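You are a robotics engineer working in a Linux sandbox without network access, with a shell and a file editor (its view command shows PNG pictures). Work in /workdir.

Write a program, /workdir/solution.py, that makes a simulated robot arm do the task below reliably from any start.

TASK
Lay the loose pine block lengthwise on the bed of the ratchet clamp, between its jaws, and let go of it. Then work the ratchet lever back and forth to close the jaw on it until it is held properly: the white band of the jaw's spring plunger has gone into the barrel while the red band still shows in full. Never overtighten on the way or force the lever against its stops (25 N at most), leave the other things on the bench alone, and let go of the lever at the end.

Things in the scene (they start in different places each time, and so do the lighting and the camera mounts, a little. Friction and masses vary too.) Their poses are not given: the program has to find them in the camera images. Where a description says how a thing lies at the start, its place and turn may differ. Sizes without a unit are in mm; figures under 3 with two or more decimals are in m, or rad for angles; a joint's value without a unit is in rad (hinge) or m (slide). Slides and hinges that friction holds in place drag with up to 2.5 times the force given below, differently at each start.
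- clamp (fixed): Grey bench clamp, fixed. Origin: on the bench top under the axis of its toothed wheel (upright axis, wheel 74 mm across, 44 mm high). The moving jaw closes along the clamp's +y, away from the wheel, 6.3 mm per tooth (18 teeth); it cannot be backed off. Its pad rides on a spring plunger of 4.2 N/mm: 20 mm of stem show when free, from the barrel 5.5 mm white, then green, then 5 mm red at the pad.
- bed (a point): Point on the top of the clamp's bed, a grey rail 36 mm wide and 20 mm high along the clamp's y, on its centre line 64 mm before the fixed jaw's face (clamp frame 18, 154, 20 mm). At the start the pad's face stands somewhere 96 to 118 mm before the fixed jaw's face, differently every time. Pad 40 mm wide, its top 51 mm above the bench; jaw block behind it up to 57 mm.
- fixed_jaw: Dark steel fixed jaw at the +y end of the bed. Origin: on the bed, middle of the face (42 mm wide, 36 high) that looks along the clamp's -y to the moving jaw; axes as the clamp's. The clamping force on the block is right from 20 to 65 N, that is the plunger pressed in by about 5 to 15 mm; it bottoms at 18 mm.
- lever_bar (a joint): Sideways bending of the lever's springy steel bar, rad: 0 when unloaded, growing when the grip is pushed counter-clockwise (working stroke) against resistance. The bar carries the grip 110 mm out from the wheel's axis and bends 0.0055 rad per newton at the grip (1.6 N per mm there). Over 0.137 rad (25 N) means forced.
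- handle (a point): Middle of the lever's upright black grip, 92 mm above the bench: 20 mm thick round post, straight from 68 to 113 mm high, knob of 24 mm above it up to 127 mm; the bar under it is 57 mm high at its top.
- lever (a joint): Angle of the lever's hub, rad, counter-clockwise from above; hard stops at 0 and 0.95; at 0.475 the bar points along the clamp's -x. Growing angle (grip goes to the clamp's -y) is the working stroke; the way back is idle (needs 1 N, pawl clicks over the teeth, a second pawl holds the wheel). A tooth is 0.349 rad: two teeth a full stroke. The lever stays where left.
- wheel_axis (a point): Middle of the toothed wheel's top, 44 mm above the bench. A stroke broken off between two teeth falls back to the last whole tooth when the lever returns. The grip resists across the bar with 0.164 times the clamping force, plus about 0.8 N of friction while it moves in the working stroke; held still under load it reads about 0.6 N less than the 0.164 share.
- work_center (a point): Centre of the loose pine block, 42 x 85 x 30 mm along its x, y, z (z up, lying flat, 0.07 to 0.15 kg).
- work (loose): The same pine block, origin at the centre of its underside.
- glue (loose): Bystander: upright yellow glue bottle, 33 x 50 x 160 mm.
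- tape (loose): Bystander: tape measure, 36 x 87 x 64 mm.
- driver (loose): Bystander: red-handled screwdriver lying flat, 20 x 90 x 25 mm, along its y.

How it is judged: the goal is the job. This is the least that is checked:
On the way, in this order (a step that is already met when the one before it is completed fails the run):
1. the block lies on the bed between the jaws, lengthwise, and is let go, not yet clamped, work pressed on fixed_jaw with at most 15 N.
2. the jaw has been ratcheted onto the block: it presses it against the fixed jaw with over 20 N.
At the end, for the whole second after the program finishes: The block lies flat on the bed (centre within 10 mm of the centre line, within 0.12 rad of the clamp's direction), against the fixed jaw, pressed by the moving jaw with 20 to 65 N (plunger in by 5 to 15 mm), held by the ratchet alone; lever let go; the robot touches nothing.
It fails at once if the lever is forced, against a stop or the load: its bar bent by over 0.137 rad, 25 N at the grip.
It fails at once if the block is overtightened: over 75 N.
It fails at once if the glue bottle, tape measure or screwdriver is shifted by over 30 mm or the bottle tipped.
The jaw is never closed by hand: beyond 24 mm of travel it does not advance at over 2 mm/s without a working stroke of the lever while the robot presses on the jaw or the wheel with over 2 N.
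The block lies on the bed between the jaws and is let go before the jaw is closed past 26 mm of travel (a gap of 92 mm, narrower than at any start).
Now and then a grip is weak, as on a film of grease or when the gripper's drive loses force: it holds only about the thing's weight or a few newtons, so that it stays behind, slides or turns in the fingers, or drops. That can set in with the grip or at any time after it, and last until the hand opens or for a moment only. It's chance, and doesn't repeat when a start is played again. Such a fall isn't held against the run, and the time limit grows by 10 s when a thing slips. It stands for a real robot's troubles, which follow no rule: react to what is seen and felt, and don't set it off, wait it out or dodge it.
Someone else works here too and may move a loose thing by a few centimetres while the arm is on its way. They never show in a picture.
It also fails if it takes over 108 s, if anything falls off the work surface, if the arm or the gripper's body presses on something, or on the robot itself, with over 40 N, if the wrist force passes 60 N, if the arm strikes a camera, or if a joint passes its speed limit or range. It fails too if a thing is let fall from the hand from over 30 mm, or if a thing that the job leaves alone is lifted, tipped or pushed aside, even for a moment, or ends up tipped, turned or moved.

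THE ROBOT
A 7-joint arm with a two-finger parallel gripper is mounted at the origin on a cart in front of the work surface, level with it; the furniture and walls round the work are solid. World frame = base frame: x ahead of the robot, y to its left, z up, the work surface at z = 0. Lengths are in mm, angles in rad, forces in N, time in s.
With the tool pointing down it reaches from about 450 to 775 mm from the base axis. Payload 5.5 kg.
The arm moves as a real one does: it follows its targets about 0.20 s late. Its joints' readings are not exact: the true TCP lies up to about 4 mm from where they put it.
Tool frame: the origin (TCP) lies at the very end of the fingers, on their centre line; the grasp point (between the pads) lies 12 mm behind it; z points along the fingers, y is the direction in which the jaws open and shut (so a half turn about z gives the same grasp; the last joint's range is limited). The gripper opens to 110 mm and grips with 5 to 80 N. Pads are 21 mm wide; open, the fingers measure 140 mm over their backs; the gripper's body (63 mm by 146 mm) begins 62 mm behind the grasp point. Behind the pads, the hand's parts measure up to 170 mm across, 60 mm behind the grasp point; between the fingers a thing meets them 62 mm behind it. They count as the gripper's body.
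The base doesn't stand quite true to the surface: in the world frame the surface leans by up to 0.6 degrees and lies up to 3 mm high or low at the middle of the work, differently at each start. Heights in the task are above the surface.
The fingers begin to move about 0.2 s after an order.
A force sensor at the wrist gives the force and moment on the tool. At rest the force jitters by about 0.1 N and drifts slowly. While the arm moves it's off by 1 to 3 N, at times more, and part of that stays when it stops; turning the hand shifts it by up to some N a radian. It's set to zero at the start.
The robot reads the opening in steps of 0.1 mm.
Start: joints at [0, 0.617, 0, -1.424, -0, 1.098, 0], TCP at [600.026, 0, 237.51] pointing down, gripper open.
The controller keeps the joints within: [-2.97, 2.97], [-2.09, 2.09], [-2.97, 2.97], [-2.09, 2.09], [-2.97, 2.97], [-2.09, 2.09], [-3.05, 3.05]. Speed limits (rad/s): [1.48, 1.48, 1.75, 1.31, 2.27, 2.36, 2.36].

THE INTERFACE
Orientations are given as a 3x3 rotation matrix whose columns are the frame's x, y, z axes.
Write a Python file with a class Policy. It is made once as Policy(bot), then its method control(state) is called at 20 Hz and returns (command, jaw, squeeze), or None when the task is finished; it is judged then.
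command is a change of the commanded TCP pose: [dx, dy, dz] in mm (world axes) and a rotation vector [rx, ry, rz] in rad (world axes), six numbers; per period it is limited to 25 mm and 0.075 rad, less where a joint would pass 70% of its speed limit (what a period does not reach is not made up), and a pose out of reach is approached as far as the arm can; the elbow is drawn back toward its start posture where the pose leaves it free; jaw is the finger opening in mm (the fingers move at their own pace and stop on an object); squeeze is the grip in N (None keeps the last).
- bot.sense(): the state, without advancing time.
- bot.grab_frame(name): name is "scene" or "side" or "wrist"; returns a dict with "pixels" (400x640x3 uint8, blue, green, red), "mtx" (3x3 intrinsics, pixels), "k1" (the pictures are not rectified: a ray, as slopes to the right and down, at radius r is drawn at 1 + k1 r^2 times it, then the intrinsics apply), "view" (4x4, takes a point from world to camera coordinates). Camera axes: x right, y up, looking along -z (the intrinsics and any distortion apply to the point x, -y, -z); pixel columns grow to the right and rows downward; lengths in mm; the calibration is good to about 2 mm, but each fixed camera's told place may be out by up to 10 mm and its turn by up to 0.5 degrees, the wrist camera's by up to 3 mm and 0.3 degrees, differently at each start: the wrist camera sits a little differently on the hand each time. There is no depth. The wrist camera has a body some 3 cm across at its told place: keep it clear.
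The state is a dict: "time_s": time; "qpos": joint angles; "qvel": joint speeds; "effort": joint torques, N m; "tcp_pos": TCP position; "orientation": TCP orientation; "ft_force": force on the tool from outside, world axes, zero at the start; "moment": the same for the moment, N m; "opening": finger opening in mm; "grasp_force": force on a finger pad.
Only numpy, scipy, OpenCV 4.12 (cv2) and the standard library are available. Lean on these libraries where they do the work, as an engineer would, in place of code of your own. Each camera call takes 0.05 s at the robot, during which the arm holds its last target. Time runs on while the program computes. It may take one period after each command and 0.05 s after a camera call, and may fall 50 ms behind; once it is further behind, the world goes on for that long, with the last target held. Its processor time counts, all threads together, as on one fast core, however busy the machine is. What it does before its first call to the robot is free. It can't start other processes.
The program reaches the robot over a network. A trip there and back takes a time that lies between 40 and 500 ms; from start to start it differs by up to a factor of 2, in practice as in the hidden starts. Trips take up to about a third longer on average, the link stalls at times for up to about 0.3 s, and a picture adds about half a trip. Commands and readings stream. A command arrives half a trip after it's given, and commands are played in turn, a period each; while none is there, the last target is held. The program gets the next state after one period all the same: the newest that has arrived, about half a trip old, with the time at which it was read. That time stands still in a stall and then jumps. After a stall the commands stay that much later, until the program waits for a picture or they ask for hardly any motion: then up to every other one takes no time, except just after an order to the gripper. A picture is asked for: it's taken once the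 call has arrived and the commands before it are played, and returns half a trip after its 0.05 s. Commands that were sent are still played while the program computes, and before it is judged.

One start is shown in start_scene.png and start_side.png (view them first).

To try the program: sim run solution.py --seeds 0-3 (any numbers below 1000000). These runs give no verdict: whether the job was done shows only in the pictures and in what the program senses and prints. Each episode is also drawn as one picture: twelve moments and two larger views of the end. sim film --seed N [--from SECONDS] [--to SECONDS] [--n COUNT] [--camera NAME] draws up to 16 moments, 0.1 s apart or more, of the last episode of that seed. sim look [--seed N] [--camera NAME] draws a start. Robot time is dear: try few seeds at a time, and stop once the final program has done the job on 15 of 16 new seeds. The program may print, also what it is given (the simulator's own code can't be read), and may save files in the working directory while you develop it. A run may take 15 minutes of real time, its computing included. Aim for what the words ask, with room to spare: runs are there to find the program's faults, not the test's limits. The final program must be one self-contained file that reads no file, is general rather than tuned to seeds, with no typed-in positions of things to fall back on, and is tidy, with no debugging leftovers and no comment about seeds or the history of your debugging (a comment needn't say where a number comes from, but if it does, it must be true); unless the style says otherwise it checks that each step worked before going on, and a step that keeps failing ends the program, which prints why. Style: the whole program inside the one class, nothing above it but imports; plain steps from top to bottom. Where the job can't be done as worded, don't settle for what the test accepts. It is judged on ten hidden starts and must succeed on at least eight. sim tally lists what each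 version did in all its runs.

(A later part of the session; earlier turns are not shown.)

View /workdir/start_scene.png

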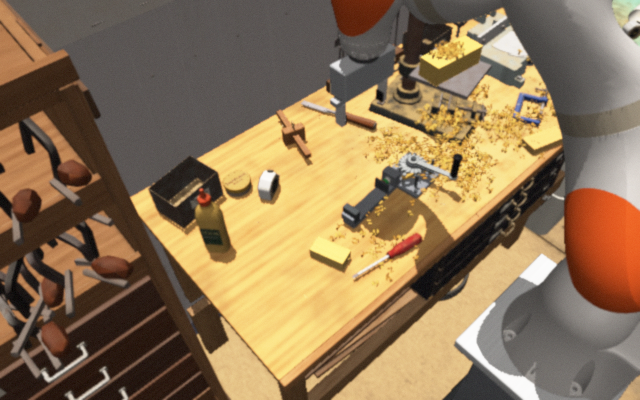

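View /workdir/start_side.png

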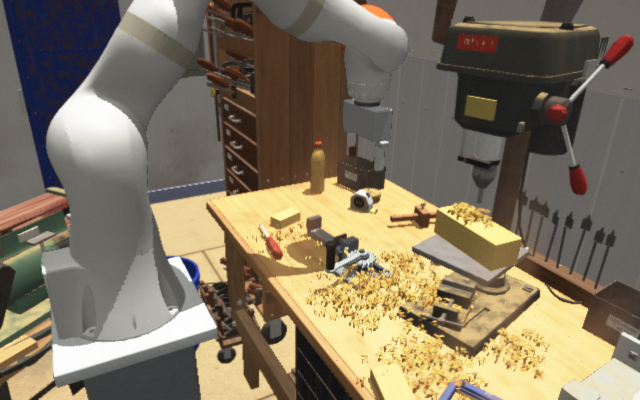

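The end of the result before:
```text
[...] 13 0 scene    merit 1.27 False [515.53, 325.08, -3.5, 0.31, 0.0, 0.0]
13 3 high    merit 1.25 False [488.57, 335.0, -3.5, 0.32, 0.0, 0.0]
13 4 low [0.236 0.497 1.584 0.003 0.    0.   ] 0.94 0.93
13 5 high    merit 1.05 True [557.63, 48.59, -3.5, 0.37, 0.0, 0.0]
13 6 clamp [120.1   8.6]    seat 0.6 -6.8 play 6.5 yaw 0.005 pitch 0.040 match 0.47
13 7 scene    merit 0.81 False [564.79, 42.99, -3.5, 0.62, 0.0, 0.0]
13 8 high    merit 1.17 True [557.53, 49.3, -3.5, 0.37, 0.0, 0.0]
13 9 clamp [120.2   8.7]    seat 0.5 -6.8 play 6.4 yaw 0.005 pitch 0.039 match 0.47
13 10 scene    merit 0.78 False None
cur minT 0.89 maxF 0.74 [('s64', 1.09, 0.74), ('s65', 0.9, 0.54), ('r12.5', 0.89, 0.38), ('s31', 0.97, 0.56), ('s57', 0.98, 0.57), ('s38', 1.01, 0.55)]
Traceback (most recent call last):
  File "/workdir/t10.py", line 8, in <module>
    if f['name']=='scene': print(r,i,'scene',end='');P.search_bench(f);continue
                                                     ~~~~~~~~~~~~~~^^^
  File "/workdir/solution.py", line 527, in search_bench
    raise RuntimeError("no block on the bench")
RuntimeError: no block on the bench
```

```bash
cd /workdir && cat -n solution.py | sed -n 1,430p
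```

```bash
cd /workdir && cat -n solution.py | sed -n 430,900p
```

```bash
cd /workdir && cat mk.py exp3.py; sim tally; ls
```

```text
     1	import itertools
     2	
     3	import cv2
     4	import numpy as np
     5	from scipy.ndimage import map_coordinates
     6	from scipy.optimize import least_squares
     7	from scipy.spatial.transform import Rotation
     8	
     9	
    10	class Policy:
    11	    """Lays the pine block in the ratchet clamp and ratchets the jaw onto it.
    12	
    13	    Units are mm, rad, N and s. A thing's pose is (x, y, z, yaw, pitch, roll), the hand's is
    14	    (x, y, z, yaw, lean), and a box is (low corner, high corner). Steps that take time are
    15	    generators yielding one command a period; a RuntimeError ends the program.
    16	    """
    17	
    18	    PERIOD = 0.05
    19	
    20	    # The clamp, in its own frame.
    21	    BED_X, BED_TOP, FIXED_FACE = 18.0, 20.0, 218.0
    22	    STEM_TOP, GREEN_TO_PAD_FACE = 45.0, 13.0
    23	    EDGE_TOP, EDGE_TO_PAD_FACE = 56.0, 31.0     # the jaw block's rounded edge, plunger free
    24	    WHOLE_GREEN = 8.3                           # more green than this: none of it has gone in
    25	    TOOTH_TRAVEL, TOOTH_ANGLE = 6.3, 0.349
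    26	    LEVER_LENGTH, LEVER_MIDDLE = 110.0, 0.475
    27	    STROKE_START, STROKE_END = 0.04, 0.915      # a two-tooth stroke, short of both stops
    28	    BEND_PER_PRESS = 0.0055 * 0.164 * 4.2       # of the lever's bar, per mm of plunger
    29	    LEAST_PRESS = 5.8                           # the white band and a little more
    30	    LEVER_FORCE_LIMIT = 11.5                    # across the bar: 65 N on the block
    31	
    32	    # The block.
    33	    WIDTH, LENGTH, HEIGHT = 42.0, 85.0, 30.0
    34	
    35	    # The hand and arm.
    36	    FULL_OPEN, FINGER_THICK, CAMERA_AHEAD = 110.0, 15.0, 64.0
    37	    FIRM, EASY, LIGHT = 22.0, 15.0, 9.0         # squeezes: to carry, on the lever, to set down
    38	    INNER_REACH, OUTER_REACH, WRIST_TO_TIP = 430.0, 790.0, 284.0
    39	
    40	    # The circle that is searched: what the arm reaches of the bench, short of the drill press.
    41	    FREE_BENCH, PLAN_STEP = ((520.0, 190.0), 375.0), 3.0
    42	
    43	    # Heights of the fingertips above the bench.
    44	    CLEAR_HEIGHT, CARRY_HEIGHT, LEVER_GRIP_HEIGHT, BLOCK_GRIP_HEIGHT = 180.0, 100.0, 77.0, 10.0
    45	
    46	    # What the edge fit looks for: outlines of boxes in one cue, and dark discs (radius, z).
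    47	    # It skips the outline wherever one of the `cover` boxes is in the line of sight.
    48	    BLOCK = dict(cue="pine", spacing=2.5,
    49	                 boxes=[((-WIDTH / 2, -LENGTH / 2, 0), (WIDTH / 2, LENGTH / 2, HEIGHT))])
    50	    BLOCK_ON_EDGE = dict(BLOCK, boxes=[((-HEIGHT / 2, -LENGTH / 2, 0), (HEIGHT / 2, LENGTH / 2, WIDTH))])
    51	    CLAMP = dict(cue="metal", spacing=3.0, discs=[(7, 60)],
    52	                 boxes=[((-60, -62, 0), (52, 62, 10)), ((0, 44, 0), (36, 234, BED_TOP)),
    53	                        ((-2.5, FIXED_FACE, 20), (38.5, 234, 56)), ((0, 234, 20), (36, 242, 40))],
    54	                 cover=[((-4, 45, 20), (40, 124, 57))])
    55	    BAR = dict(cue="metal", spacing=2.0, boxes=[((-98, -7, 52), (-66, 7, 57))],
    56	               cover=[((-110, -6, 51), (-55, 6, 58))])
    57	    FINGERTIPS = dict(cue="metal", spacing=1.5, cover=[((-11, -90, -60), (11, 90, -26))],
    58	                      boxes=[((-10.5, 55, -26), (10.5, 70, 0)), ((-10.5, -70, -26), (10.5, -55, 0))])
    59	
    60	    def __init__(self, bot):
    61	        cv2.setNumThreads(1)
    62	        self.bot = bot
    63	        self.state = self.target = None
    64	        self.jaw, self.squeeze = self.FULL_OPEN, self.FIRM
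    65	        self.lens_shift = np.zeros(3)
    66	        self.clamp = self.block = self.lever = self.bottles = None
    67	        self.pad_face = self.free_spot = None
    68	        self.on_edge = self.was_put_back = False
    69	        self.steps = self.job()
    70	
    71	    def control(self, state):
    72	        self.state = state
    73	        try:
    74	            return next(self.steps, None)
    75	        except RuntimeError as reason:
    76	            self.say(f"giving up: {reason}")
    77	            return None
    78	
    79	    def say(self, text):
    80	        print(f"{self.state['time_s']:5.1f} s  {text}")
    81	
    82	    # ------------------------------------------------------------------ the job
    83	
    84	    def job(self):
    85	        yield from self.survey()
    86	        yield from self.load_block()
    87	        yield from self.tighten()
    88	
    89	    def survey(self):
    90	        """Find the clamp with its gap and lever, and roughly the bottle and the block."""
    91	        self.target = self.hand()
    92	        scene, first = self.picture("scene"), self.picture()
    93	        self.clamp = self.fit_clamp([first], self.spot_clamp(first), 0, (14, 8, 4))
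    94	        second = yield from self.look_at_clamp()
    95	        self.calibrate_wrist_camera([first, second])
    96	        self.clamp = self.fit_clamp([second], self.clamp, 0, (10, 5))
    97	        self.clamp = self.fit_clamp([first, second], self.clamp, 4, (8, 6, 3, 2))
    98	        self.pad_face, _ = self.read_plunger(second)
    99	        self.lever = self.read_lever(second)
   100	        self.search_bench(scene)
   101	        self.say(f"clamp found, gap {self.FIXED_FACE - self.pad_face:.1f} mm")
   102	
   103	    def load_block(self):
   104	        """Get the block onto the bed, and see that it lies there."""
   105	        for _ in range(7):
   106	            frame = yield from self.look_at_block()
   107	            if self.on_edge:
   108	                yield from self.topple_block(frame)
   109	                continue
   110	            if not self.is_seated(frame):
   111	                grip = yield from self.pick_block(frame)
   112	                if grip == "ends":
   113	                    yield from self.shift_block()
   114	                if grip != "sides" or not (yield from self.place_block()):
   115	                    continue
   116	            if self.is_seated((yield from self.look_at_clamp())):
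   117	                self.say("the block lies on the bed")
   118	                return
   119	            self.say("the block does not lie right")
   120	        raise RuntimeError("the block would not go onto the bed")
   121	
   122	    def tighten(self):
   123	        """Ratchet, let go, and check from above that the block is held properly."""
   124	        for _ in range(4):
   125	            tight = yield from self.ratchet()
   126	            frame = yield from self.look_at_clamp()
   127	            self.pad_face, green = self.read_plunger(frame)
   128	            self.lever = self.read_lever(frame)
   129	            if not self.is_seated(frame):
   130	                raise RuntimeError("the block no longer lies right on the bed")
   131	            if green == 0:
   132	                raise RuntimeError("no green shows: the clamp is too tight")
   133	            if tight and green < self.WHOLE_GREEN:
   134	                self.say(f"done: the white band is in, {green:.1f} mm of green shows")
   135	                return
   136	        raise RuntimeError("the jaw would not tighten")
   137	
   138	    # ------------------------------------------------------------------ handling the block
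   139	
   140	    def pick_block(self, high):
   141	        """Grip the block seen in `high`. Returns what it is held by, "sides" or "ends", or None."""
   142	        grip, spot, yaw, self.jaw, cramped = self.plan_grip(high)
   143	        middle = self.middle(self.block)
   144	        yield from self.move(spot=spot, yaw=yaw)
   145	        above = self.clamp[2] + 70 if cramped else middle[2] + 32
   146	        if not (yield from self.lower(above, speed=130, force=8)):
   147	            self.say("something is in the way above the block")
   148	            return None
   149	
   150	        low = self.picture()
   151	        pose, _ = self.fit([high, low], self.BLOCK, self.block, (4, 4, 2, 0.05, 0, 0), (6, 3, 2))
   152	        if self.fit([low], self.BLOCK, pose, (0.3, 0.3, 0, 0, 0, 0), (3,))[1] < 0.5:
   153	            self.say("the block is not where it was")
   154	            return None
   155	        self.block = pose
   156	        shift = np.clip(self.middle(pose) - middle, -2.5, 2.5)
   157	        yield from self.move(spot=spot + shift[:2], wait=False)
   158	        height = middle[2] + shift[2] - self.HEIGHT / 2 + self.BLOCK_GRIP_HEIGHT
   159	        if not (yield from self.lower(height, speed=4 if cramped else 35, force=5)):
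   160	            self.say("the fingers touch something beside the block")
   161	
   162	        self.squeeze = self.FIRM
   163	        yield from self.set_jaw(0)
   164	        if not self.holds(self.WIDTH if grip == "sides" else self.LENGTH):
   165	            self.say(f"bad grip on the block, opening {self.state['opening']:.0f} mm")
   166	            yield from self.let_go()
   167	            return None
   168	        return grip
   169	
   170	    def shift_block(self):
   171	        """Move the block, held by its ends, to where its sides can be gripped."""
   172	        self.say("moving the block to a freer place")
   173	        rest = self.target[2]
   174	        if (yield from self.carry(self.free_spot, rest + 12, self.target[3], self.LENGTH)):
   175	            yield from self.touch_down(rest)
   176	            yield from self.let_go()
   177	
   178	    def place_block(self):
   179	        """Lay the held block between the jaws. Says whether it was let go there."""
   180	        origin = self.target.copy()
   181	        seat, yaw = self.seat(), self.clamp[3] - np.pi / 2
   182	        ahead = (self.middle(self.block)[:2] - origin[:2]) @ self.heading(origin[3])
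   183	        spot = seat[:2] - ahead * self.heading(yaw)
   184	        path = np.linspace(origin[:2], spot, 30)
   185	        tight = any(np.linalg.norm(path - place, axis=1).min() < radius + 75
   186	                    for place, radius in self.tall_things())
   187	        height = self.clamp[2] + (self.CLEAR_HEIGHT if tight else self.CARRY_HEIGHT)
   188	        if not (yield from self.carry(spot, height, yaw, self.WIDTH)):
   189	            return False
   190	
   191	        # A block that looks wrong twice running is tried anyway: the light grip guards it.
   192	        expected = np.r_[seat[:2], height - self.BLOCK_GRIP_HEIGHT, seat[3:]]
   193	        held = self.see_held_block(self.picture(), expected)
   194	        if held is None and self.was_put_back:
   195	            held = expected
   196	        if held is not None:
   197	            rest = self.target[:3] + self.middle(seat) - self.middle(held)
   198	            if not (yield from self.carry(rest[:2], rest[2] + 44, yaw, self.WIDTH, lift=False)):
   199	                return False
   200	            yield from self.touch_down(rest[2])
   201	            if self.target[2] < rest[2] + 22 or self.state["opening"] < self.WIDTH - 3:
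   202	                yield from self.let_go()
   203	                return True
   204	
   205	        self.say("the block has slid or turned in the fingers: putting it back")
   206	        self.was_put_back, self.squeeze = True, self.FIRM
   207	        if (yield from self.carry(origin[:2], height, origin[3], self.WIDTH)):
   208	            yield from self.move(height=origin[2] + 35, wait=False)
   209	            yield from self.touch_down(origin[2])
   210	            yield from self.let_go()
   211	        return False
   212	
   213	    def topple_block(self, frame):
   214	        """Tip the block from its narrow side onto its face, with the fingers shut."""
   215	        self.say("the block stands on edge: tipping it flat")
   216	        options = []
   217	        for side, shift, yaw in itertools.product((-1, 1), (0, -22, 22), self.grip_yaws(np.pi / 2)):
   218	            push = side * self.heading(self.block[3])
   219	            pivot = self.to_world(self.block, (side * self.HEIGHT / 2, shift, 0))[:2]
   220	            start = pivot - (self.HEIGHT + self.FINGER_THICK + 5) * push
   221	            x, y, _ = self.to_local(self.seat(), np.r_[start, 0])
   222	            between_jaws = abs(x) < 45 and abs(y) < 28
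   223	            cost = 0 if between_jaws else 3 * self.clutter(frame, start, yaw, 15, 0, 19)
   224	            cost += self.clutter(frame, self.block[:2] + 42 * push, yaw, 45, 0, 25)
   225	            cost += max(15 - min(self.room(p, yaw, 0) for p in (start, pivot)), 0) / 10
   226	            options.append((cost + abs(shift) / 500 + abs(yaw - self.target[3]) / 100,
   227	                            start, pivot, push, yaw))
   228	        _, start, pivot, push, yaw = min(options, key=lambda option: option[0])
   229	        self.jaw = 0
   230	        yield from self.move(spot=start, yaw=yaw)
   231	        if ((yield from self.lower(self.block[2] + 70, speed=130, force=8))
   232	                and (yield from self.lower(self.block[2] + self.HEIGHT, speed=15, force=4))):
   233	            yield from self.move(spot=start + 5 * push, speed=20, wait=False)
   234	            # The fingertip follows the point it touches, round the block's far lower edge.
   235	            radius, angles = self.HEIGHT * np.sqrt(2), np.pi / 4 + 0.9 * self.ramp(1.2)
   236	            arc = [np.r_[pivot - (radius * np.cos(a) + self.FINGER_THICK) * push,
   237	                         self.block[2] + radius * np.sin(a), yaw, 0] for a in angles]
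   238	            yield from self.follow(arc, lambda: np.linalg.norm(self.state["ft_force"]) > 10)
   239	        self.block[:2] += 36 * push
   240	
   241	    def carry(self, spot, height, yaw, width, lift=True):
   242	        """Carry the block there, keeping track of it. Returns False if it is lost on the way."""
   243	        def lost():
   244	            return self.state["opening"] < width - 5
   245	
   246	        first_yaw = self.target[3]
   247	        arrived = not lift or (yield from self.move(height=height, stop=lost, wait=False))
   248	        arrived = arrived and (yield from self.move(spot, height, yaw, stop=lost))
   249	        self.block[:2] = self.hand()[:2]
   250	        self.block[3] += self.hand()[3] - first_yaw
   251	        if not arrived:
   252	            self.say("the block has slipped out")
   253	            yield from self.move()
   254	        return arrived
   255	
   256	    def touch_down(self, rest):
   257	        """Lower the block in a light grip until it touches, as expected at the height `rest`."""
   258	        width, self.squeeze = self.state["opening"], self.LIGHT
   259	
   260	        def lost():
   261	            return self.state["opening"] < width - 3
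   262	
   263	        if (yield from self.lower(rest + 4.5, speed=30, force=8, stop=lost)):
   264	            yield from self.lower(rest - 3.5, speed=3, force=2.5, stop=lost)
   265	
   266	    def let_go(self):
   267	        """Open the fingers a little and rise clear."""
   268	        yield from self.set_jaw(min(self.state["opening"] + 12, self.FULL_OPEN))
   269	        yield from self.rise()
   270	
   271	    def holds(self, width):
   272	        return abs(self.state["opening"] - width) < 4 and self.state["grasp_force"] > self.FIRM / 2
   273	
   274	    def plan_grip(self, frame):
   275	        """The grip with the most room: (grip, spot, yaw, opening, whether it is cramped).
   276	
   277	        Only a grip on the sides can lay the block between the jaws; the ends are a last resort.
   278	        """
   279	        middle, options = self.middle(self.block), []
   280	        for grip, turn, shifts, openings, cost in (
   281	                ("sides", np.pi / 2, (0, -7, 7, -14, 14), (72, 63, 54), 0),
   282	                ("ends", 0, (0, -6, 6), (106,), 45)):
   283	            for yaw, shift, opening in itertools.product(self.grip_yaws(turn), shifts, openings):
   284	                spot = middle[:2] + shift * self.heading(yaw)
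   285	                room = self.room(spot, yaw, opening)
   286	                clutter = self.clutter(frame, spot, yaw, 14, opening / 2 - 1, opening / 2 + 19)
   287	                total = (cost + max(22 - room, 0) ** 2 / 5 + min(500 * clutter, 90) + abs(shift) / 2
   288	                         + (openings[0] - opening) / 3 + abs(yaw - self.clamp[3] + np.pi / 2))
   289	                options.append((total, room, clutter, grip, spot, yaw, opening))
   290	        _, room, clutter, grip, spot, yaw, opening = min(options, key=lambda option: option[0])
   291	        self.say(f"plan {grip} room {room:.0f} clutter {clutter:.3f} shift {np.linalg.norm(spot-middle[:2]):.0f} yaw {yaw:.2f} open {opening}")
   292	        if room < 0:
   293	            raise RuntimeError("the hand has no room to reach the block")
   294	        if grip == "ends":
   295	            self.free_spot = self.plan_shift(frame, spot, yaw)
   296	        return grip, spot, yaw, opening, clutter > 0.02 or np.abs(self.block[4:]).max() > 0.1
   297	
   298	    def plan_shift(self, frame, start, yaw):
   299	        """A bare spot close by, on the way to the clamp, with room for a grip on the sides."""
   300	        def cost(spot):
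   301	            path = np.linspace(start, spot, 5)[1:]
   302	            passing = min(self.room(p, yaw, self.FULL_OPEN) for p in path)
   303	            there = max(self.room(spot, yaw + turn, 72) for turn in (-np.pi / 2, np.pi / 2))
   304	            clutter = max(self.clutter(frame, p, yaw, 30, 0, 70) for p in path)
   305	            clutter += self.clutter(frame, spot, yaw, 55, 0, 45)
   306	            return (max(15 - passing, 0) ** 2 + max(30 - there, 0) ** 2 / 5 + 2000 * clutter
   307	                    + np.linalg.norm(spot - self.seat()[:2]) / 10 + np.linalg.norm(spot - start) / 5)
   308	
   309	        return min((start + way * self.heading(angle) for way in (25, 45, 65)
   310	                    for angle in np.arange(0, 2 * np.pi, np.pi / 8)), key=cost)
   311	
   312	    def grip_yaws(self, turn):
   313	        """The yaws, within the last joint's range, that put the hand at this turn to the block."""
   314	        yaws = (self.block[3] + turn) % np.pi + np.array([-np.pi, 0])
   315	        return yaws[np.abs(yaws - np.arctan2(self.block[1], self.block[0])) < 2.85]
   316	
   317	    def tall_things(self):
   318	        """Place and radius of what stands higher than the gripper's body at the bench."""
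   319	        return [(place, 27) for place in self.bottles] + [(self.lever_grip(self.lever)[:2], 14)]
   320	
   321	    def room(self, spot, yaw, opening):
   322	        """How far the gripper's body and the wrist camera stay from the tall things."""
   323	        body = np.array([32, max(73, opening / 2 + 30)])
   324	        gaps = []
   325	        for place, radius in self.tall_things():
   326	            seen = self.to_local(np.r_[spot, 0, yaw, 0, 0], np.r_[place, 0])[:2]
   327	            gaps.append(np.linalg.norm(np.maximum(np.abs(seen) - body, 0)) - radius)
   328	            gaps.append(np.linalg.norm(seen - (self.CAMERA_AHEAD, 0)) - 22 - radius)
   329	        return min(gaps)
   330	
   331	    def clutter(self, frame, spot, yaw, half_length, inner, outer):
   332	        """The share that is not bare wood of two strips on the bench, one each side of the hand."""
   333	        x, y = np.meshgrid(np.arange(-half_length, half_length + 1, 2), np.arange(inner, outer, 2))
   334	        strips = [np.stack([x, side * y, np.full(x.shape, 10)], -1) for side in (-1, 1)]
   335	        points = self.to_world(np.r_[spot, self.clamp[2], yaw, 0, 0], strips)
   336	        return self.sample(frame["foreign"], self.project(frame, points)).mean()
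   337	
   338	    def middle(self, block):
   339	        return self.to_world(block, (0, 0, self.HEIGHT / 2))
   340	
   341	    def seat(self):
   342	        """The block's pose on the bed, midway between the jaws."""
   343	        place = (self.BED_X, (self.pad_face + self.FIXED_FACE) / 2, self.BED_TOP)
   344	        return np.r_[self.to_world(self.clamp, place), self.clamp[3:]]
   345	
   346	    # ------------------------------------------------------------------ working the lever
   347	
   348	    def ratchet(self):
   349	        """Grip the lever, stroke it, and let go. Says whether the plunger is in far enough."""
   350	        grip = self.lever_grip(self.lever)
   351	        yield from self.travel(grip[:2], grip[3], 60, lean=grip[4])
   352	        if not (yield from self.lower(grip[2], speed=80, force=6)):
   353	            raise RuntimeError("something is in the way of the lever's grip")
   354	        self.squeeze = self.EASY
   355	        yield from self.set_jaw(0)
   356	
   357	        tight = False
   358	        for _ in range(7):
   359	            if not (yield from self.swing(self.STROKE_START)):
   360	                break
   361	            press = self.read_press(self.picture())
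   362	            self.say(f"plunger at {press:+.1f} mm")
   363	            tight = press >= self.LEAST_PRESS
   364	            if tight or not (yield from self.swing(self.stroke_end(press))):
   365	                break
   366	        yield from self.set_jaw(60)
   367	        yield from self.rise()
   368	        return tight
   369	
   370	    def stroke_end(self, press):
   371	        """How far to take the grip: two teeth while the pad is well clear, else one."""
   372	        if press < -2:
   373	            end, teeth = self.STROKE_END, 2
   374	        else:
   375	            end, teeth = self.STROKE_END - self.TOOTH_ANGLE + 0.015, 1
   376	        return end + self.BEND_PER_PRESS * max(press + teeth * self.TOOTH_TRAVEL, 0)
   377	
   378	    def swing(self, angle):
   379	        """Take the held lever to this angle. Returns False if it slips or resists too much."""
   380	        def trouble():
   381	            force = self.state["ft_force"]
   382	            across = force[:2] @ self.heading(self.hand()[3] + np.pi / 2)
   383	            return (abs(across) > self.LEVER_FORCE_LIMIT or np.linalg.norm(force) > 25
   384	                    or not 16 < self.state["opening"] < 26)
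   385	
   386	        angles = self.lever + (angle - self.lever) * self.ramp(abs(angle - self.lever) / 0.6)
   387	        self.lever = angle
   388	        if (yield from self.follow([self.lever_grip(a) for a in angles], trouble)):
   389	            return True
   390	        self.say("the lever slipped or resisted: letting go to look")
   391	        return False
   392	
   393	    def lever_grip(self, angle):
   394	        """The hand's pose on the lever. Near the robot it leans, to keep the wrist in reach."""
   395	        nearest = np.linalg.norm(self.clamp[:2]) - self.LEVER_LENGTH
   396	        lean = max(self.INNER_REACH - nearest, 0) / self.WRIST_TO_TIP * 1.2
   397	        yaw = self.clamp[3] + angle - self.LEVER_MIDDLE
   398	        spot = self.clamp[:2] - (self.LEVER_LENGTH + 12 * lean) * self.heading(yaw)
   399	        return np.r_[spot, self.clamp[2] + self.LEVER_GRIP_HEIGHT, yaw, lean]
   400	
   401	    # ------------------------------------------------------------------ moving the hand
   402	
   403	    def hand(self):
   404	        """The hand's measured pose. At yaw 0 its camera is on the +x side."""
   405	        _, across, fingers = self.state["orientation"].T
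   406	        yaw = np.arctan2(-across[0], across[1])
   407	        return np.r_[self.state["tcp_pos"], yaw, np.arcsin(-fingers[:2] @ self.heading(yaw))]
   408	
   409	    def heading(self, yaw):
   410	        return np.array([np.cos(yaw), np.sin(yaw)])
   411	
   412	    def command(self, target):
   413	        old, new = (Rotation.from_euler("ZY", pose[3:]) for pose in (self.target, target))
   414	        step = np.r_[target[:3] - self.target[:3], (new * old.inv()).as_rotvec()]
   415	        self.target = np.array(target)
   416	        return step, self.jaw, self.squeeze
   417	
   418	    def ramp(self, seconds):
   419	        """Shares of a way done after each period, at a speed that swells and fades smoothly."""
   420	        count = max(int(np.ceil(seconds / self.PERIOD)), 1)
   421	        speeds = np.convolve(np.ones(count), np.hanning(np.clip(count // 2, 2, 7) + 2)[1:-1])
   422	        return np.cumsum(speeds) / speeds.sum()
   423	
   424	    def follow(self, path, stop=None, wait=True):
   425	        """Pass through the poses and come to rest. Returns False as soon as `stop` says so."""
   426	        for pose in path:
   427	            if stop and stop():
   428	                return False
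   429	            yield self.command(pose)
   430	        for _ in range(40 if wait else 0):
```

```text
   430	        for _ in range(40 if wait else 0):
   431	            if stop and stop():
   432	                return False
   433	            off = np.linalg.norm((self.hand() - self.target) * (1, 1, 1, 150, 150))
   434	            if off < 0.4 + np.linalg.norm(self.state["ft_force"]) / 8:
   435	                return True
   436	            yield self.command(self.target)
   437	        if wait:
   438	            self.say("the arm fell short of its target")
   439	            self.target = self.hand()
   440	        return True
   441	
   442	    def move(self, spot=None, height=None, yaw=None, lean=None, speed=200, stop=None, wait=True):
   443	        """Move in a line; what is not given stays as it is."""
   444	        goal = self.target.copy()
   445	        for part, value in ((slice(0, 2), spot), (2, height), (3, yaw), (4, lean)):
   446	            if value is not None:
   447	                goal[part] = value
   448	        way = goal - self.target
   449	        seconds = max(np.linalg.norm(way[:3]) / speed, abs(way[3]) / 1.1, abs(way[4]) / 0.4)
   450	        return (yield from self.follow(self.target + np.outer(self.ramp(seconds), way), stop, wait))
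   451	
   452	    def rise(self):
   453	        clear = self.clamp[2] + self.CLEAR_HEIGHT
   454	        if self.target[2] < clear - 2:
   455	            yield from self.move(height=clear, wait=False)
   456	
   457	    def travel(self, spot, yaw, opening, lean=0.0):
   458	        """Go up clear of everything on the bench, then across, staying within reach."""
   459	        yield from self.rise()
   460	        self.jaw = opening
   461	        if lean == 0:
   462	            spot = spot * max((self.INNER_REACH - 10) / np.linalg.norm(spot), 1)
   463	        yield from self.move(spot, self.clamp[2] + self.CLEAR_HEIGHT, yaw, lean)
   464	
   465	    def lower(self, height, speed, force, stop=None):
   466	        """Go straight down. On meeting this force, stay where it was met and return False."""
   467	        rest = self.state["ft_force"][2]
   468	
   469	        def met():
   470	            return self.state["ft_force"][2] - rest > force or bool(stop and stop())
   471	
   472	        if (yield from self.move(height=height, speed=speed, stop=met)):
   473	            return True
   474	        back = self.target.copy()
   475	        back[2] = self.state["tcp_pos"][2] + 0.2
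   476	        yield from self.follow([back] * 6)
   477	        return False
   478	
   479	    def set_jaw(self, opening):
   480	        """Order the fingers and wait until they have moved and stopped."""
   481	        self.jaw = opening
   482	        before, seen = self.state["opening"], []
   483	        for _ in range(40):
   484	            yield self.command(self.target)
   485	            now, gap = self.state["time_s"], self.state["opening"]
   486	            seen.append((now, gap))
   487	            earlier = [g for t, g in seen if t <= now - 0.14]
   488	            stopped = earlier and abs(gap - earlier[-1]) < 0.6 and abs(gap - before) > 3
   489	            if stopped or abs(gap - opening) < 1.5:
   490	                return
   491	
   492	    # ------------------------------------------------------------------ finding things
   493	
   494	    def look_at_clamp(self):
   495	        """A wrist picture from above the plunger, with the whole clamp in view."""
   496	        spot = self.to_world(self.clamp, (-95, 108, 0))[:2]
   497	        yield from self.travel(spot, self.clamp[3], self.FULL_OPEN)
   498	        return self.picture()
   499	
   500	    def look_at_block(self):
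   501	        """Find the block anew and return a wrist picture from right above it."""
   502	        for _ in range(4):
   503	            yaw = min(self.grip_yaws(np.pi / 2), key=lambda y: abs(y - self.clamp[3] + np.pi / 2))
   504	            aim = self.block[:2].copy()
   505	            yield from self.travel(aim - 30 * self.heading(yaw), yaw, self.FULL_OPEN)
   506	            frame = self.picture()
   507	            pose, self.on_edge = self.see_block(frame, aim, 150, anyhow=True)
   508	            if pose is None:
   509	                self.say("the block is not under the hand: searching the bench")
   510	                yield from self.look_at_clamp()
   511	                self.search_bench(self.picture("scene"))
   512	                continue
   513	            self.block = pose
   514	            self.bottles += self.spot_bottles(frame)
   515	            if np.linalg.norm(pose[:2] - aim) < 55:
   516	                return frame
   517	        raise RuntimeError("the block cannot be found")
   518	
   519	    def search_bench(self, scene):
   520	        """Rough places of the block and the bottle, with the camera lined up on the clamp."""
   521	        seen, match = self.fit([scene], self.CLAMP, self.clamp, (20, 20, 0, 0, 0, 0), (14, 7, 3, 2))
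   522	        if match > 0.3:
   523	            scene["view"][:3, 3] += scene["view"][:3, :3] @ (seen - self.clamp)[:3]
   524	        self.bottles = self.spot_bottles(scene)
   525	        self.block, _ = self.see_block(scene, *self.FREE_BENCH)
   526	        if self.block is None:
   527	            raise RuntimeError("no block on the bench")
   528	
   529	    def see_block(self, frame, centre, radius, anyhow=False):
   530	        """The block's pose (None if unseen) and whether it stands on edge.
   531	
   532	        It is looked for flat on the bench and, if `anyhow`, also as a fall may leave it.
   533	        """
   534	        level, tilted = (8, 8, 0, 0.2, 0, 0), (10, 10, 10, 0.2, 0.3, 0.3)
   535	        ways = [(self.BLOCK, 0, level, 0), (self.BLOCK, self.BED_TOP, level, 0.02),
   536	                (self.BLOCK_ON_EDGE, 0, level, 0.05), (self.BLOCK_ON_EDGE, self.BED_TOP, level, 0.08),
   537	                (self.BLOCK, 12, tilted, 0.12)]
   538	        best, best_merit = (None, False), 0.78
   539	        for model, base, slack, doubt in ways if anyhow else ways[:1]:
   540	            for rough, score in self.spot_blocks(frame, model, centre, radius, self.clamp[2] + base):
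   541	                reaches = (8, 4, 2, 2) if slack is tilted else (4, 2, 2)
   542	                pose, match = self.fit([frame], model, rough, slack, reaches)
   543	                if match + score - doubt > best_merit:
   544	                    best, best_merit = (pose, model is self.BLOCK_ON_EDGE), match + score - doubt
   545	            if best_merit > 1:
   546	                break
   547	        self.say(f"merit {best_merit:.2f} {best[1]} {None if best[0] is None else best[0].round(2).tolist()}")
   548	        return best
   549	
   550	    def spot_blocks(self, frame, model, centre, radius, base):
   551	        """Rough poses and scores of the block-sized rectangles that stand out as yellow."""
   552	        half_width, half_length, height = model["boxes"][0][1]
   553	        wide, long = round(half_width / self.PLAN_STEP), round(half_length / self.PLAN_STEP)
   554	        grid = np.arange(-radius, radius + 1, self.PLAN_STEP)
   555	        x, y = np.meshgrid(centre[0] + grid, centre[1] + grid)
   556	        top = np.stack([x, y, np.full_like(x, base + height)], -1)
   557	        plan = cv2.remap(frame["pine"], self.project(frame, top).astype(np.float32), None,
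   558	                         cv2.INTER_LINEAR, borderValue=-0.2)
   559	        pivot = (len(grid) - 1) / 2
   560	        best, best_yaw = np.full(plan.shape, -1, np.float32), np.zeros(plan.shape)
   561	        for degrees in range(0, 180, 6):
   562	            turn = cv2.getRotationMatrix2D((pivot, pivot), degrees, 1)
   563	            turned = cv2.warpAffine(plan, turn, plan.shape, borderValue=-0.2)
   564	            score = cv2.warpAffine(self.block_scores(turned, wide, long), turn, plan.shape,
   565	                                   borderValue=-1, flags=cv2.INTER_LINEAR | cv2.WARP_INVERSE_MAP)
   566	            best_yaw[score > best] = np.radians(degrees)
   567	            best = np.maximum(best, score)
   568	        reach = np.hypot(x, y)
   569	        best[(reach < self.INNER_REACH - 30) | (reach > self.OUTER_REACH)] = -1
   570	        found = []
   571	        while len(found) < 4 and best.max() > 0.01:
   572	            k = np.unravel_index(best.argmax(), plan.shape)
   573	            found.append((np.array([x[k], y[k], base, best_yaw[k], 0, 0]), best[k]))
   574	            best[np.hypot(x - x[k], y - y[k]) < 20] = -1
   575	        return found
   576	
   577	    def block_scores(self, plan, wide, long):
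   578	        """How much an upright rectangle on each cell is even, yellower than round it, and sharp."""
   579	        face = (2 * wide - 1, 2 * long - 1)
   580	        inside = cv2.blur(plan, face)
   581	        spread = np.sqrt(np.abs(cv2.blur(plan ** 2, face) - inside ** 2))
   582	        rises, falls = [], []
   583	        for axis, half, strip in ((1, wide, (1, face[1])), (0, long, (face[0], 1))):
   584	            around = cv2.blur(np.maximum(plan, -0.02), np.maximum(strip, 3))
   585	            fall = np.clip(np.roll(plan, 1, axis) - np.roll(plan, -1, axis), -0.06, 0.06)
   586	            fall = cv2.blur(fall, strip)
   587	            for side in (-1, 1):
   588	                rises.append(np.minimum(inside - np.roll(around, -side * (half + 3), axis), 0.12))
   589	                falls.append(side * np.roll(fall, -side * half, axis))
   590	        return np.mean(rises, 0) + np.min(rises, 0) + 2 * np.mean(falls, 0) + np.min(falls, 0) - spread
   591	
   592	    def see_held_block(self, frame, expected):
   593	        """The block's pose between the fingers, or None if it has slid far or turned."""
   594	        best, best_match = None, 0.62
   595	        for slide in ((0, 0, 0), (0, 0, -9), (0, -6, 0), (0, 6, 0)):
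   596	            start = np.r_[self.to_world(expected, slide), expected[3:]]
   597	            pose, match = self.fit([frame], self.BLOCK, start, (0, 3, 3, 0.02, 0.05, 0), (7, 4, 2))
   598	            self.say(f"held {(pose - expected).round(2).tolist()} {match:.2f}")
   599	            if match > best_match + 0.03 and -0.15 < pose[4] < 0.1:
   600	                best, best_match = pose, match
   601	        return best
   602	
   603	    def is_seated(self, frame):
   604	        """Whether the block lies level and lengthwise on the bed, between the jaws."""
   605	        if np.linalg.norm(self.block[:2] - self.seat()[:2]) > 40:
   606	            return False
   607	        pose, match = self.fit([frame], self.BLOCK, self.seat(), (8, 8, 0, 0.1, 0.1, 0),
   608	                               (12, 6, 3, 2))
   609	        x, y, _ = self.to_local(self.seat(), self.middle(pose))
   610	        play = (self.FIXED_FACE - self.pad_face - self.LENGTH) / 2
   611	        self.say(f"seat {x:.1f} {y:.1f} play {play:.1f} yaw {pose[3]-self.clamp[3]:.3f} pitch {pose[4]:.3f} match {match:.2f}")
   612	        return (match > 0.6 and abs(x) < 8 and abs(y) < play + 3
   613	                and abs(pose[3] - self.clamp[3]) < 0.1 and abs(pose[4]) < 0.15)
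   614	
   615	    def spot_bottles(self, frame):
   616	        """Where the glue bottle may stand: under each orange-red spot of its cap's size."""
   617	        blue, green, red = cv2.split(frame["colour"])
   618	        spots = ((red > 2 * green) & (red > 60)).astype(np.uint8)
   619	        _, labels, stats, centres = cv2.connectedComponentsWithStats(spots)
   620	        eye, places = np.linalg.inv(frame["view"])[:3, 3], []
   621	        for k in np.flatnonzero(stats[:, cv2.CC_STAT_AREA] > 20):
   622	            cap = self.on_plane(frame, centres[k], self.clamp[2] + 143)
   623	            scale = (eye - cap) @ frame["view"][2, :3] / frame["mtx"][0, 0]
   624	            if 120 < stats[k, cv2.CC_STAT_AREA] * scale ** 2 < 1200:
   625	                spot = labels == k
   626	                sides = cv2.minAreaRect(cv2.findNonZero(spot.astype(np.uint8)))[1]
   627	                if max(sides) < 2.4 * min(sides) and green[spot].sum() > 1.5 * blue[spot].sum():
   628	                    places.append(cap[:2])
   629	        return places
   630	
   631	    def spot_clamp(self, frame):
   632	        """Rough pose of the clamp: the grey outline that fits best round a green spot."""
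   633	        blue, green, red = cv2.split(frame["colour"])
   634	        spots = ((green - np.maximum(red, blue)) / (green + 20) > 0.12).astype(np.uint8)
   635	        _, _, stats, centres = cv2.connectedComponentsWithStats(spots)
   636	        along, band = np.arange(125, 215, 10), np.array([self.BED_X, 93, 0])
   637	        grey = [(x, y, 20) for x in (8, 28) for y in along]
   638	        grey += [(x, y, 10) for x in (-45, -20, 10, 40) for y in (-40, 0, 45)]
   639	        wood = [(x, y, 10) for x in (-14, 50) for y in along]
   640	        yaws = np.arange(-np.pi, np.pi, 0.02)
   641	        turns = Rotation.from_euler("z", yaws).as_matrix()
   642	        points = (np.array(grey + wood) - band) @ turns.transpose(0, 2, 1)
   643	        best, pose = 0.1, None
   644	        for centre in centres[1:][stats[1:, cv2.CC_STAT_AREA] >= 8]:
   645	            stem = self.on_plane(frame, centre, self.STEM_TOP) * (1, 1, 0)
   646	            metal = self.sample(frame["metal"], self.project(frame, points + stem))
   647	            score = metal[:, :len(grey)].mean(1) - metal[:, len(grey):].mean(1)
   648	            k = np.convolve(score, np.hanning(9), "same").argmax()
   649	            if score[k] > best:
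   650	                best, pose = score[k], np.r_[stem - turns[k] @ band, yaws[k], 0, 0]
   651	        if pose is None:
   652	            raise RuntimeError("no clamp in the wrist picture")
   653	        return pose
   654	
   655	    def fit_clamp(self, frames, pose, height_slack, reaches):
   656	        pose, match = self.fit(frames, self.CLAMP, pose, (20, 20, height_slack, 0.2, 0, 0), reaches)
   657	        if match < 0.3:
   658	            raise RuntimeError("the clamp's outline does not fit the picture")
   659	        return pose
   660	
   661	    def read_plunger(self, frame):
   662	        """The y of the pad's face in the clamp's frame, and the length of green that shows."""
   663	        y = np.arange(60, 140, 0.1)
   664	        lines = [np.c_[np.full_like(y, self.BED_X + dx), y, np.full_like(y, self.STEM_TOP - 0.3)]
   665	                 for dx in (-3, -1.5, 0, 1.5, 3)]
   666	        uv = self.project(frame, self.to_world(self.clamp, lines))
   667	        colours = np.array([self.sample(c, uv).mean(0) for c in cv2.split(frame["colour"])])
   668	        blue, green, red = colours / (colours.sum(0) + 15)
   669	        redness, greenness = red - green, green - (red + blue) / 2
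   670	        reddest = 150 + np.argmax((redness - green + blue)[150:])
   671	        if redness[reddest] < 0.4 * red[reddest]:
   672	            raise RuntimeError("the plunger's red band is not in the picture")
   673	        greenest = reddest - 120 + np.argmin(redness[reddest - 120:reddest])
   674	        rise = slice(greenest, reddest + 1)
   675	        border = np.interp((redness[greenest] + redness[reddest]) / 2,
   676	                           np.maximum.accumulate(redness[rise]), y[rise])
   677	        faded = np.flatnonzero(greenness[:greenest] < greenness[greenest] / 2)
   678	        shows = greenness[greenest] > 0.08 * green[greenest] and len(faded)
   679	        return border + self.GREEN_TO_PAD_FACE, border - y[faded[-1]] if shows else 0.0
   680	
   681	    def read_press(self, frame):
   682	        """How far the plunger is in, seen from the lever; negative while the pad is clear.
   683	
   684	        From there the jaw block's top edge hides the stem, and the more so the further it is in.
   685	        """
   686	        pad_face, green = self.read_plunger(frame)
   687	        if green > self.WHOLE_GREEN:
   688	            return pad_face + self.LENGTH - self.FIXED_FACE
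   689	        _, eye_y, eye_z = self.to_local(self.clamp, np.linalg.inv(frame["view"])[:3, 3])
   690	        hidden_from = pad_face - self.GREEN_TO_PAD_FACE - green
   691	        edge = eye_y + (hidden_from - eye_y) * (eye_z - self.EDGE_TOP) / (eye_z - self.STEM_TOP)
   692	        return edge + self.EDGE_TO_PAD_FACE - pad_face
   693	
   694	    def read_lever(self, frame):
   695	        """The lever's angle, from the outline of its bar."""
   696	        turns = np.arange(-self.LEVER_MIDDLE - 0.05, self.LEVER_MIDDLE + 0.05, 0.01)
   697	        points = np.array([(-r, y, 55) for y in (-4, 4, -11, 11) for r in range(68, 98, 3)])
   698	        points = points @ Rotation.from_euler("z", -turns).as_matrix()
   699	        metal = self.sample(frame["metal"], self.project(frame, self.to_world(self.clamp, points)))
   700	        on, beside = np.split(metal, 2, axis=1)
   701	        rough = self.clamp + (0, 0, 0, turns[np.argmax(on.mean(1) - beside.mean(1))], 0, 0)
   702	        pose, match = self.fit([frame], self.BAR, rough, (0, 0, 0, 0.1, 0, 0), (3, 2))
   703	        if match < 0.3:
   704	            raise RuntimeError("the lever is not in the picture")
   705	        return pose[3] - self.clamp[3] + self.LEVER_MIDDLE
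   706	
   707	    def calibrate_wrist_camera(self, frames):
   708	        """Correct the wrist camera's told place from where the open fingertips appear."""
   709	        in_tool = [dict(frame, view=frame["view"] @ frame["tool"], tool=None) for frame in frames]
   710	        offset, match = self.fit(in_tool, self.FINGERTIPS, np.zeros(6), (4, 4, 4, 0, 0, 0),
   711	                                 (13, 5, 2))
   712	        if match < 0.3:
   713	            raise RuntimeError("the fingertips are not where the wrist camera should see them")
   714	        self.lens_shift = in_tool[0]["view"][:3, :3] @ offset[:3]
   715	        for frame in frames:
   716	            frame["view"][:3, 3] += self.lens_shift
   717	
   718	    # ------------------------------------------------------------------ pictures and geometry
   719	
   720	    def picture(self, camera="wrist"):
   721	        frame = dict(self.bot.grab_frame(camera), tool=None)
   722	        frame["view"] = np.array(frame["view"], float)
   723	        if camera == "wrist":
   724	            frame["view"][:3, 3] += self.lens_shift
   725	            frame["tool"] = np.eye(4)
   726	            frame["tool"][:3] = np.c_[self.state["orientation"], self.state["tcp_pos"]]
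   727	            frame["opening"] = self.state["opening"]
   728	        return self.add_cues(frame)
   729	
   730	    def add_cues(self, frame):
   731	        """Images that shadows hardly change: `metal` is high on grey, `pine` on the block."""
   732	        frame["colour"] = frame["pixels"].astype(np.float32)
   733	        blue, green, red = cv2.split(cv2.GaussianBlur(frame["colour"], (0, 0), 0.6) + 5)
   734	        warmth, yellow = (red - blue) / (red + blue), np.log(green / red)
   735	        frame["light"] = np.log(green)
   736	        frame["metal"] = -np.clip(warmth, 0, 0.4)
   737	        frame["foreign"] = ((warmth < 0.2) | (yellow < -0.65)).astype(np.float32)
   738	
   739	        # Red clips in strong light, so lit and shaded wood each get their own usual yellowness.
   740	        bench = np.mgrid[self.INNER_REACH:self.OUTER_REACH:6, -450:450:6, 0:1].reshape(3, -1).T
   741	        uv = self.project(frame, bench).astype(int)
   742	        u, v = uv[np.all((uv >= 0) & (uv < red.shape[::-1]), axis=1)].T
   743	        wood = (warmth[v, u] > 0.25) & (yellow[v, u] > -0.5)
   744	        reds, yellows = red[v, u][wood], yellow[v, u][wood]
   745	        dim, lit = np.percentile(reds, (2, 90))
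   746	        usual = [np.median(yellows[reds <= max(0.8 * lit, dim)]),
   747	                 np.median(yellows[reds >= 0.9 * lit])]
   748	        yellow -= np.interp(red, (0.87 * lit, 0.97 * lit), usual).astype(np.float32)
   749	        frame["pine"] = np.maximum(yellow - 6 * np.maximum(0.22 - warmth, 0), -0.2)
   750	        return frame
   751	
   752	    def fit(self, frames, model, start, slack, reaches):
   753	        """Fit a model to the edges in the frames, searching each of `reaches` pixels in turn.
   754	
   755	        `slack` says how far each part of the pose may be off, along the model's own axes (0: it
   756	        is held). Returns the pose and the share of its visible edges that the pictures bear out.
   757	        """
   758	        slack = np.array(slack, float)
   759	        free = slack > 0
   760	
   761	        def placed(change):
   762	            step = np.zeros(6)
   763	            step[free] = change * slack[free]
   764	            return np.r_[self.to_world(start, step[:3]), start[3:] + step[3:]]
   765	
   766	        def misses(change):
   767	            pose = placed(change)
   768	            return np.concatenate([
   769	                ((self.project(frame, self.to_world(pose, points)) - found) * normals).sum(1)
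   770	                for frame, (points, found, normals, _) in zip(frames, edges)])
   771	
   772	        change = np.zeros(free.sum())
   773	        for reach in reaches:
   774	            edges = [self.find_edges(frame, model, placed(change), reach) for frame in frames]
   775	            change = least_squares(lambda c: np.r_[misses(c), np.tile(c / 4, 8)], change,
   776	                                   loss="cauchy", f_scale=reach / 4, ftol=1e-4, max_nfev=20).x
   777	        edges = [self.find_edges(frame, model, placed(change), 2) for frame in frames]
   778	        visible = max(sum(count for *_, count in edges), 20)
   779	        return placed(change), np.sum(np.abs(misses(change)) < 1.2) / visible
   780	
   781	    def find_edges(self, frame, model, pose, reach):
   782	        """Points on the model's edges, each with the picture's edge that is found across it."""
   783	        eye = self.to_local(pose, np.linalg.inv(frame["view"])[:3, 3])
   784	        points, tangents, outward, inner = self.model_edges(model, eye)
   785	        uv = self.project(frame, self.to_world(pose, points))
   786	        keep = inner | ~self.pierces(eye, points + outward, model["boxes"] + model.get("cover", []))
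   787	        keep &= np.all((uv > reach + 2) & (uv < np.array([638, 398]) - reach), axis=1)
   788	        keep &= ~self.behind_hand(frame, self.to_world(pose, points - 2 * outward))
   789	        along = self.project(frame, self.to_world(pose, points + tangents)) - uv
   790	        length = np.linalg.norm(along, axis=1)
   791	        keep &= length > 0.4 * np.median(length)
   792	        points, uv, inner = points[keep], uv[keep], inner[keep]
   793	        out = self.project(frame, self.to_world(pose, points + outward[keep])) - uv
   794	        normals = along[keep, ::-1] * (1, -1) / length[keep, None]
   795	        normals *= np.sign((normals * out).sum(1, keepdims=True))
   796	
   797	        # Going outward, the cue falls at an outline, or it gets much darker (block against pad);
   798	        # an inner edge is a step in brightness.
   799	        offsets = np.arange(-reach - 1, reach + 1.1, 0.25)
   800	        lines = uv[:, None] + normals[:, None] * offsets[:, None]
   801	        cue, light = self.sample(frame[model["cue"]], lines), self.sample(frame["light"], lines)
   802	        fall, brighter = cue[:, :-8] - cue[:, 8:], light[:, 8:] - light[:, :-8]
   803	        if model["cue"] == "pine":
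   804	            fall, brighter = fall + np.maximum(-brighter - 0.4, 0) / 8, np.abs(brighter)
   805	        step = np.where(inner[:, None], brighter / 3, fall)
   806	        offsets = offsets[4:-4]
   807	        k = (step * (1 - 0.3 * (offsets / reach) ** 2)).argmax(1)
   808	        peak = step[np.arange(len(k)), k]
   809	        weight = np.maximum(step - peak[:, None] / 2, 1e-9) * (np.abs(offsets - offsets[k, None]) < 1.6)
   810	        found = uv + normals * (weight @ offsets / weight.sum(1))[:, None]
   811	        good = peak > (0.08 if model["cue"] == "metal" else 0.02)
   812	        return points[good], found[good], normals[good], len(points)
   813	
   814	    def model_edges(self, model, eye):
   815	        """Points on the edges that face the eye, their tangents, outward steps, and if inner."""
   816	        rows = []
   817	        for box, a, i, j in itertools.product(np.array(model["boxes"]), range(3), (0, 1), (0, 1)):
   818	            b, c = (a + 1) % 3, (a + 2) % 3
   819	            corner, outward = np.zeros(3), np.zeros(3)
   820	            corner[[b, c]], outward[[b, c]] = (box[i, b], box[j, c]), (2 * i - 1, 2 * j - 1)
   821	            faces = np.sum((eye - corner) * outward > 0)
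   822	            if faces == 1 or (faces == 2 and model["cue"] == "pine"):
   823	                run = np.arange(box[0, a] + 2, box[1, a] - 1.9, model["spacing"])
   824	                row = np.tile(np.r_[corner, np.eye(3)[a], outward, faces == 2], (len(run), 1))
   825	                row[:, a] = run
   826	                rows.extend(row)
   827	        for (radius, z), turn in itertools.product(model.get("discs", []), np.arange(0, 6.28, 0.2)):
   828	            c, s = self.heading(turn)
   829	            rows.append((radius * c, radius * s, z, -s, c, 0, c, s, 0, True))
   830	        rows = np.array(rows)
   831	        return rows[:, :3], rows[:, 3:6], rows[:, 6:9], rows[:, 9] > 0
   832	
   833	    def pierces(self, eye, points, boxes, limit=np.inf):
   834	        """Whether the line of sight to each point meets a box, within `limit` times as far."""
   835	        cuts = (np.array(boxes) - eye) / (points - eye + 1e-9)[:, None, None]
   836	        return np.any(cuts.min(2).max(2) < np.minimum(cuts.max(2).min(2), limit), axis=1)
   837	
   838	    def behind_hand(self, frame, points):
   839	        """Whether the fingers or the gripper's body cover each point in a wrist picture."""
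   840	        if frame["tool"] is None:
   841	            return np.zeros(len(points), bool)
   842	        half, into_tool = frame["opening"] / 2 - 1.5, np.linalg.inv(frame["tool"])
   843	        hand = [((-13, half, -80), (13, half + 22, 1)), ((-13, -half - 22, -80), (13, -half, 1)),
   844	                ((-22, -90, -140), (34, 90, -72))]
   845	        eye = (into_tool @ np.linalg.inv(frame["view"]))[:3, 3]
   846	        return self.pierces(eye, points @ into_tool[:3, :3].T + into_tool[:3, 3], hand, limit=1)
   847	
   848	    def project(self, frame, points):
   849	        seen = points @ frame["view"][:3, :3].T + frame["view"][:3, 3]
   850	        slope = seen[..., :2] * (1, -1) / -seen[..., 2:]
   851	        slope = slope * (1 + frame["k1"] * np.minimum((slope ** 2).sum(-1, keepdims=True), 3))
   852	        return slope * np.diag(frame["mtx"])[:2] + frame["mtx"][:2, 2]
   853	
   854	    def on_plane(self, frame, pixel, height):
   855	        """The world point at this height that a pixel shows."""
   856	        right, down = cv2.undistortPoints(np.array([[pixel]], float), frame["mtx"],
   857	                                          np.array([frame["k1"], 0, 0, 0]))[0, 0]
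   858	        camera = np.linalg.inv(frame["view"])
   859	        ray = camera[:3, :3] @ (right, -down, -1)
   860	        return camera[:3, 3] + ray * (height - camera[2, 3]) / ray[2]
   861	
   862	    def sample(self, image, uv):
   863	        return map_coordinates(image, [uv[..., 1], uv[..., 0]], order=1, mode="nearest")
   864	
   865	    def to_world(self, pose, points):
   866	        return np.asarray(points) @ Rotation.from_euler("ZXY", pose[3:]).as_matrix().T + pose[:3]
   867	
   868	    def to_local(self, pose, points):
   869	        return (np.asarray(points) - pose[:3]) @ Rotation.from_euler("ZXY", pose[3:]).as_matrix()
```

```text
import sys
# builds dev.py: solution.py plus recording, plus optional overrides
src=open('solution.py').read().replace('class Policy:','class Base:')
src+='''
import pickle,time,os
class Rec(Base):
    def __init__(s,bot):
        super().__init__(bot); s.frames=[]; s.trace=[]; s.tag=str(time.time_ns()); s.notes=[]
    def picture(s,camera="wrist"):
        f=super().picture(camera)
        g={k:(v.copy() if hasattr(v,'copy') else v) for k,v in f.items() if k in('pixels','mtx','k1','view','tool','opening')}
        g.update(name=camera,t=s.state['time_s'],shift=s.lens_shift.copy(),lever=getattr(s,'lever',None),block=getattr(s,'block',None)); s.frames.append(g); return f
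    def control(s,st):
        try: out=super().control(st)
        except Exception:
            import traceback; print(traceback.format_exc()); out=None
        s.trace.append(np.r_[st['time_s'],s.hand(),s.target,st['ft_force'],st['opening'],st['grasp_force'],s.jaw,getattr(s,'lever',0),st['qpos']])
        if st['time_s']>106: out=None
        if out is None:
            print('rec',s.tag); pickle.dump(dict(frames=s.frames,trace=np.array(s.trace),clamp=getattr(s,'clamp',None),shift=s.lens_shift),open(f'data/run_{s.tag}.pkl','wb'))
        return out
'''
src+=open(sys.argv[1]).read() if len(sys.argv)>1 else 'class Policy(Rec): pass\n'
open('dev.py','w').write(src)
class Policy(Rec):
    left=None
    def control(s,st):
        out=super().control(st)
        if out is None or s.pad_face is None: return out
        if s.left is None and s.jaw==0 and 38<st['opening']<46 and np.linalg.norm(s.target[:2]-s.seat()[:2])<DIST:
            s.left=4; s.say('TEST DROP')
        if s.left: s.left-=1; return out[0],52,out[2]
        return out
version 1, probe.py: 1 runs, on seeds 1; peak wrist force 2 N, highest fall 0 mm, largest shift of a thing to be left alone 0 mm
version 2, dev.py: 2 runs, on seeds 2-3; peak wrist force 35 N, highest fall 0 mm, largest shift of a thing to be left alone 0 mm
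version 3, dev.py: 4 runs, on seeds 2-5; peak wrist force 17 N, highest fall 0 mm, largest shift of a thing to be left alone 0 mm
version 4, dev.py: 6 runs, on seeds 5,36,48,53,75,86; peak wrist force 17 N, highest fall 0 mm, largest shift of a thing to be left alone 0 mm
version 5, dev.py: 2 runs, on seeds 48,86; peak wrist force 3 N, highest fall 0 mm, largest shift of a thing to be left alone 0 mm
version 6, dev.py: 1 runs, on seeds 100; peak wrist force 20 N, highest fall 1 mm, largest shift of a thing to be left alone 0 mm
version 7, dev.py: 1 runs, on seeds 101; peak wrist force 18 N, highest fall 24 mm, largest shift of a thing to be left alone 0 mm
version 8, dev.py: 1 runs, on seeds 102; peak wrist force 3 N, highest fall 19 mm, largest shift of a thing to be left alone 0 mm
The program as it stands hasn't run.
bench.py
calib.py
data
dev.py
exp1.py
exp2.py
exp3.py
looks
m.png
m2.png
m_scene.png
m_wrist.png
mk.py
pics
plot.py
probe.py
show.py
solution.py
start_scene.png
start_side.png
t1.py
t10.py
t11.py
t12.py
t13.py
t14.py
t15.py
t2.py
t3.py
t4.py
t5.py
t6.py
t7.py
t7.txt
t8.py
t9.py
tk.py
viz.py
```

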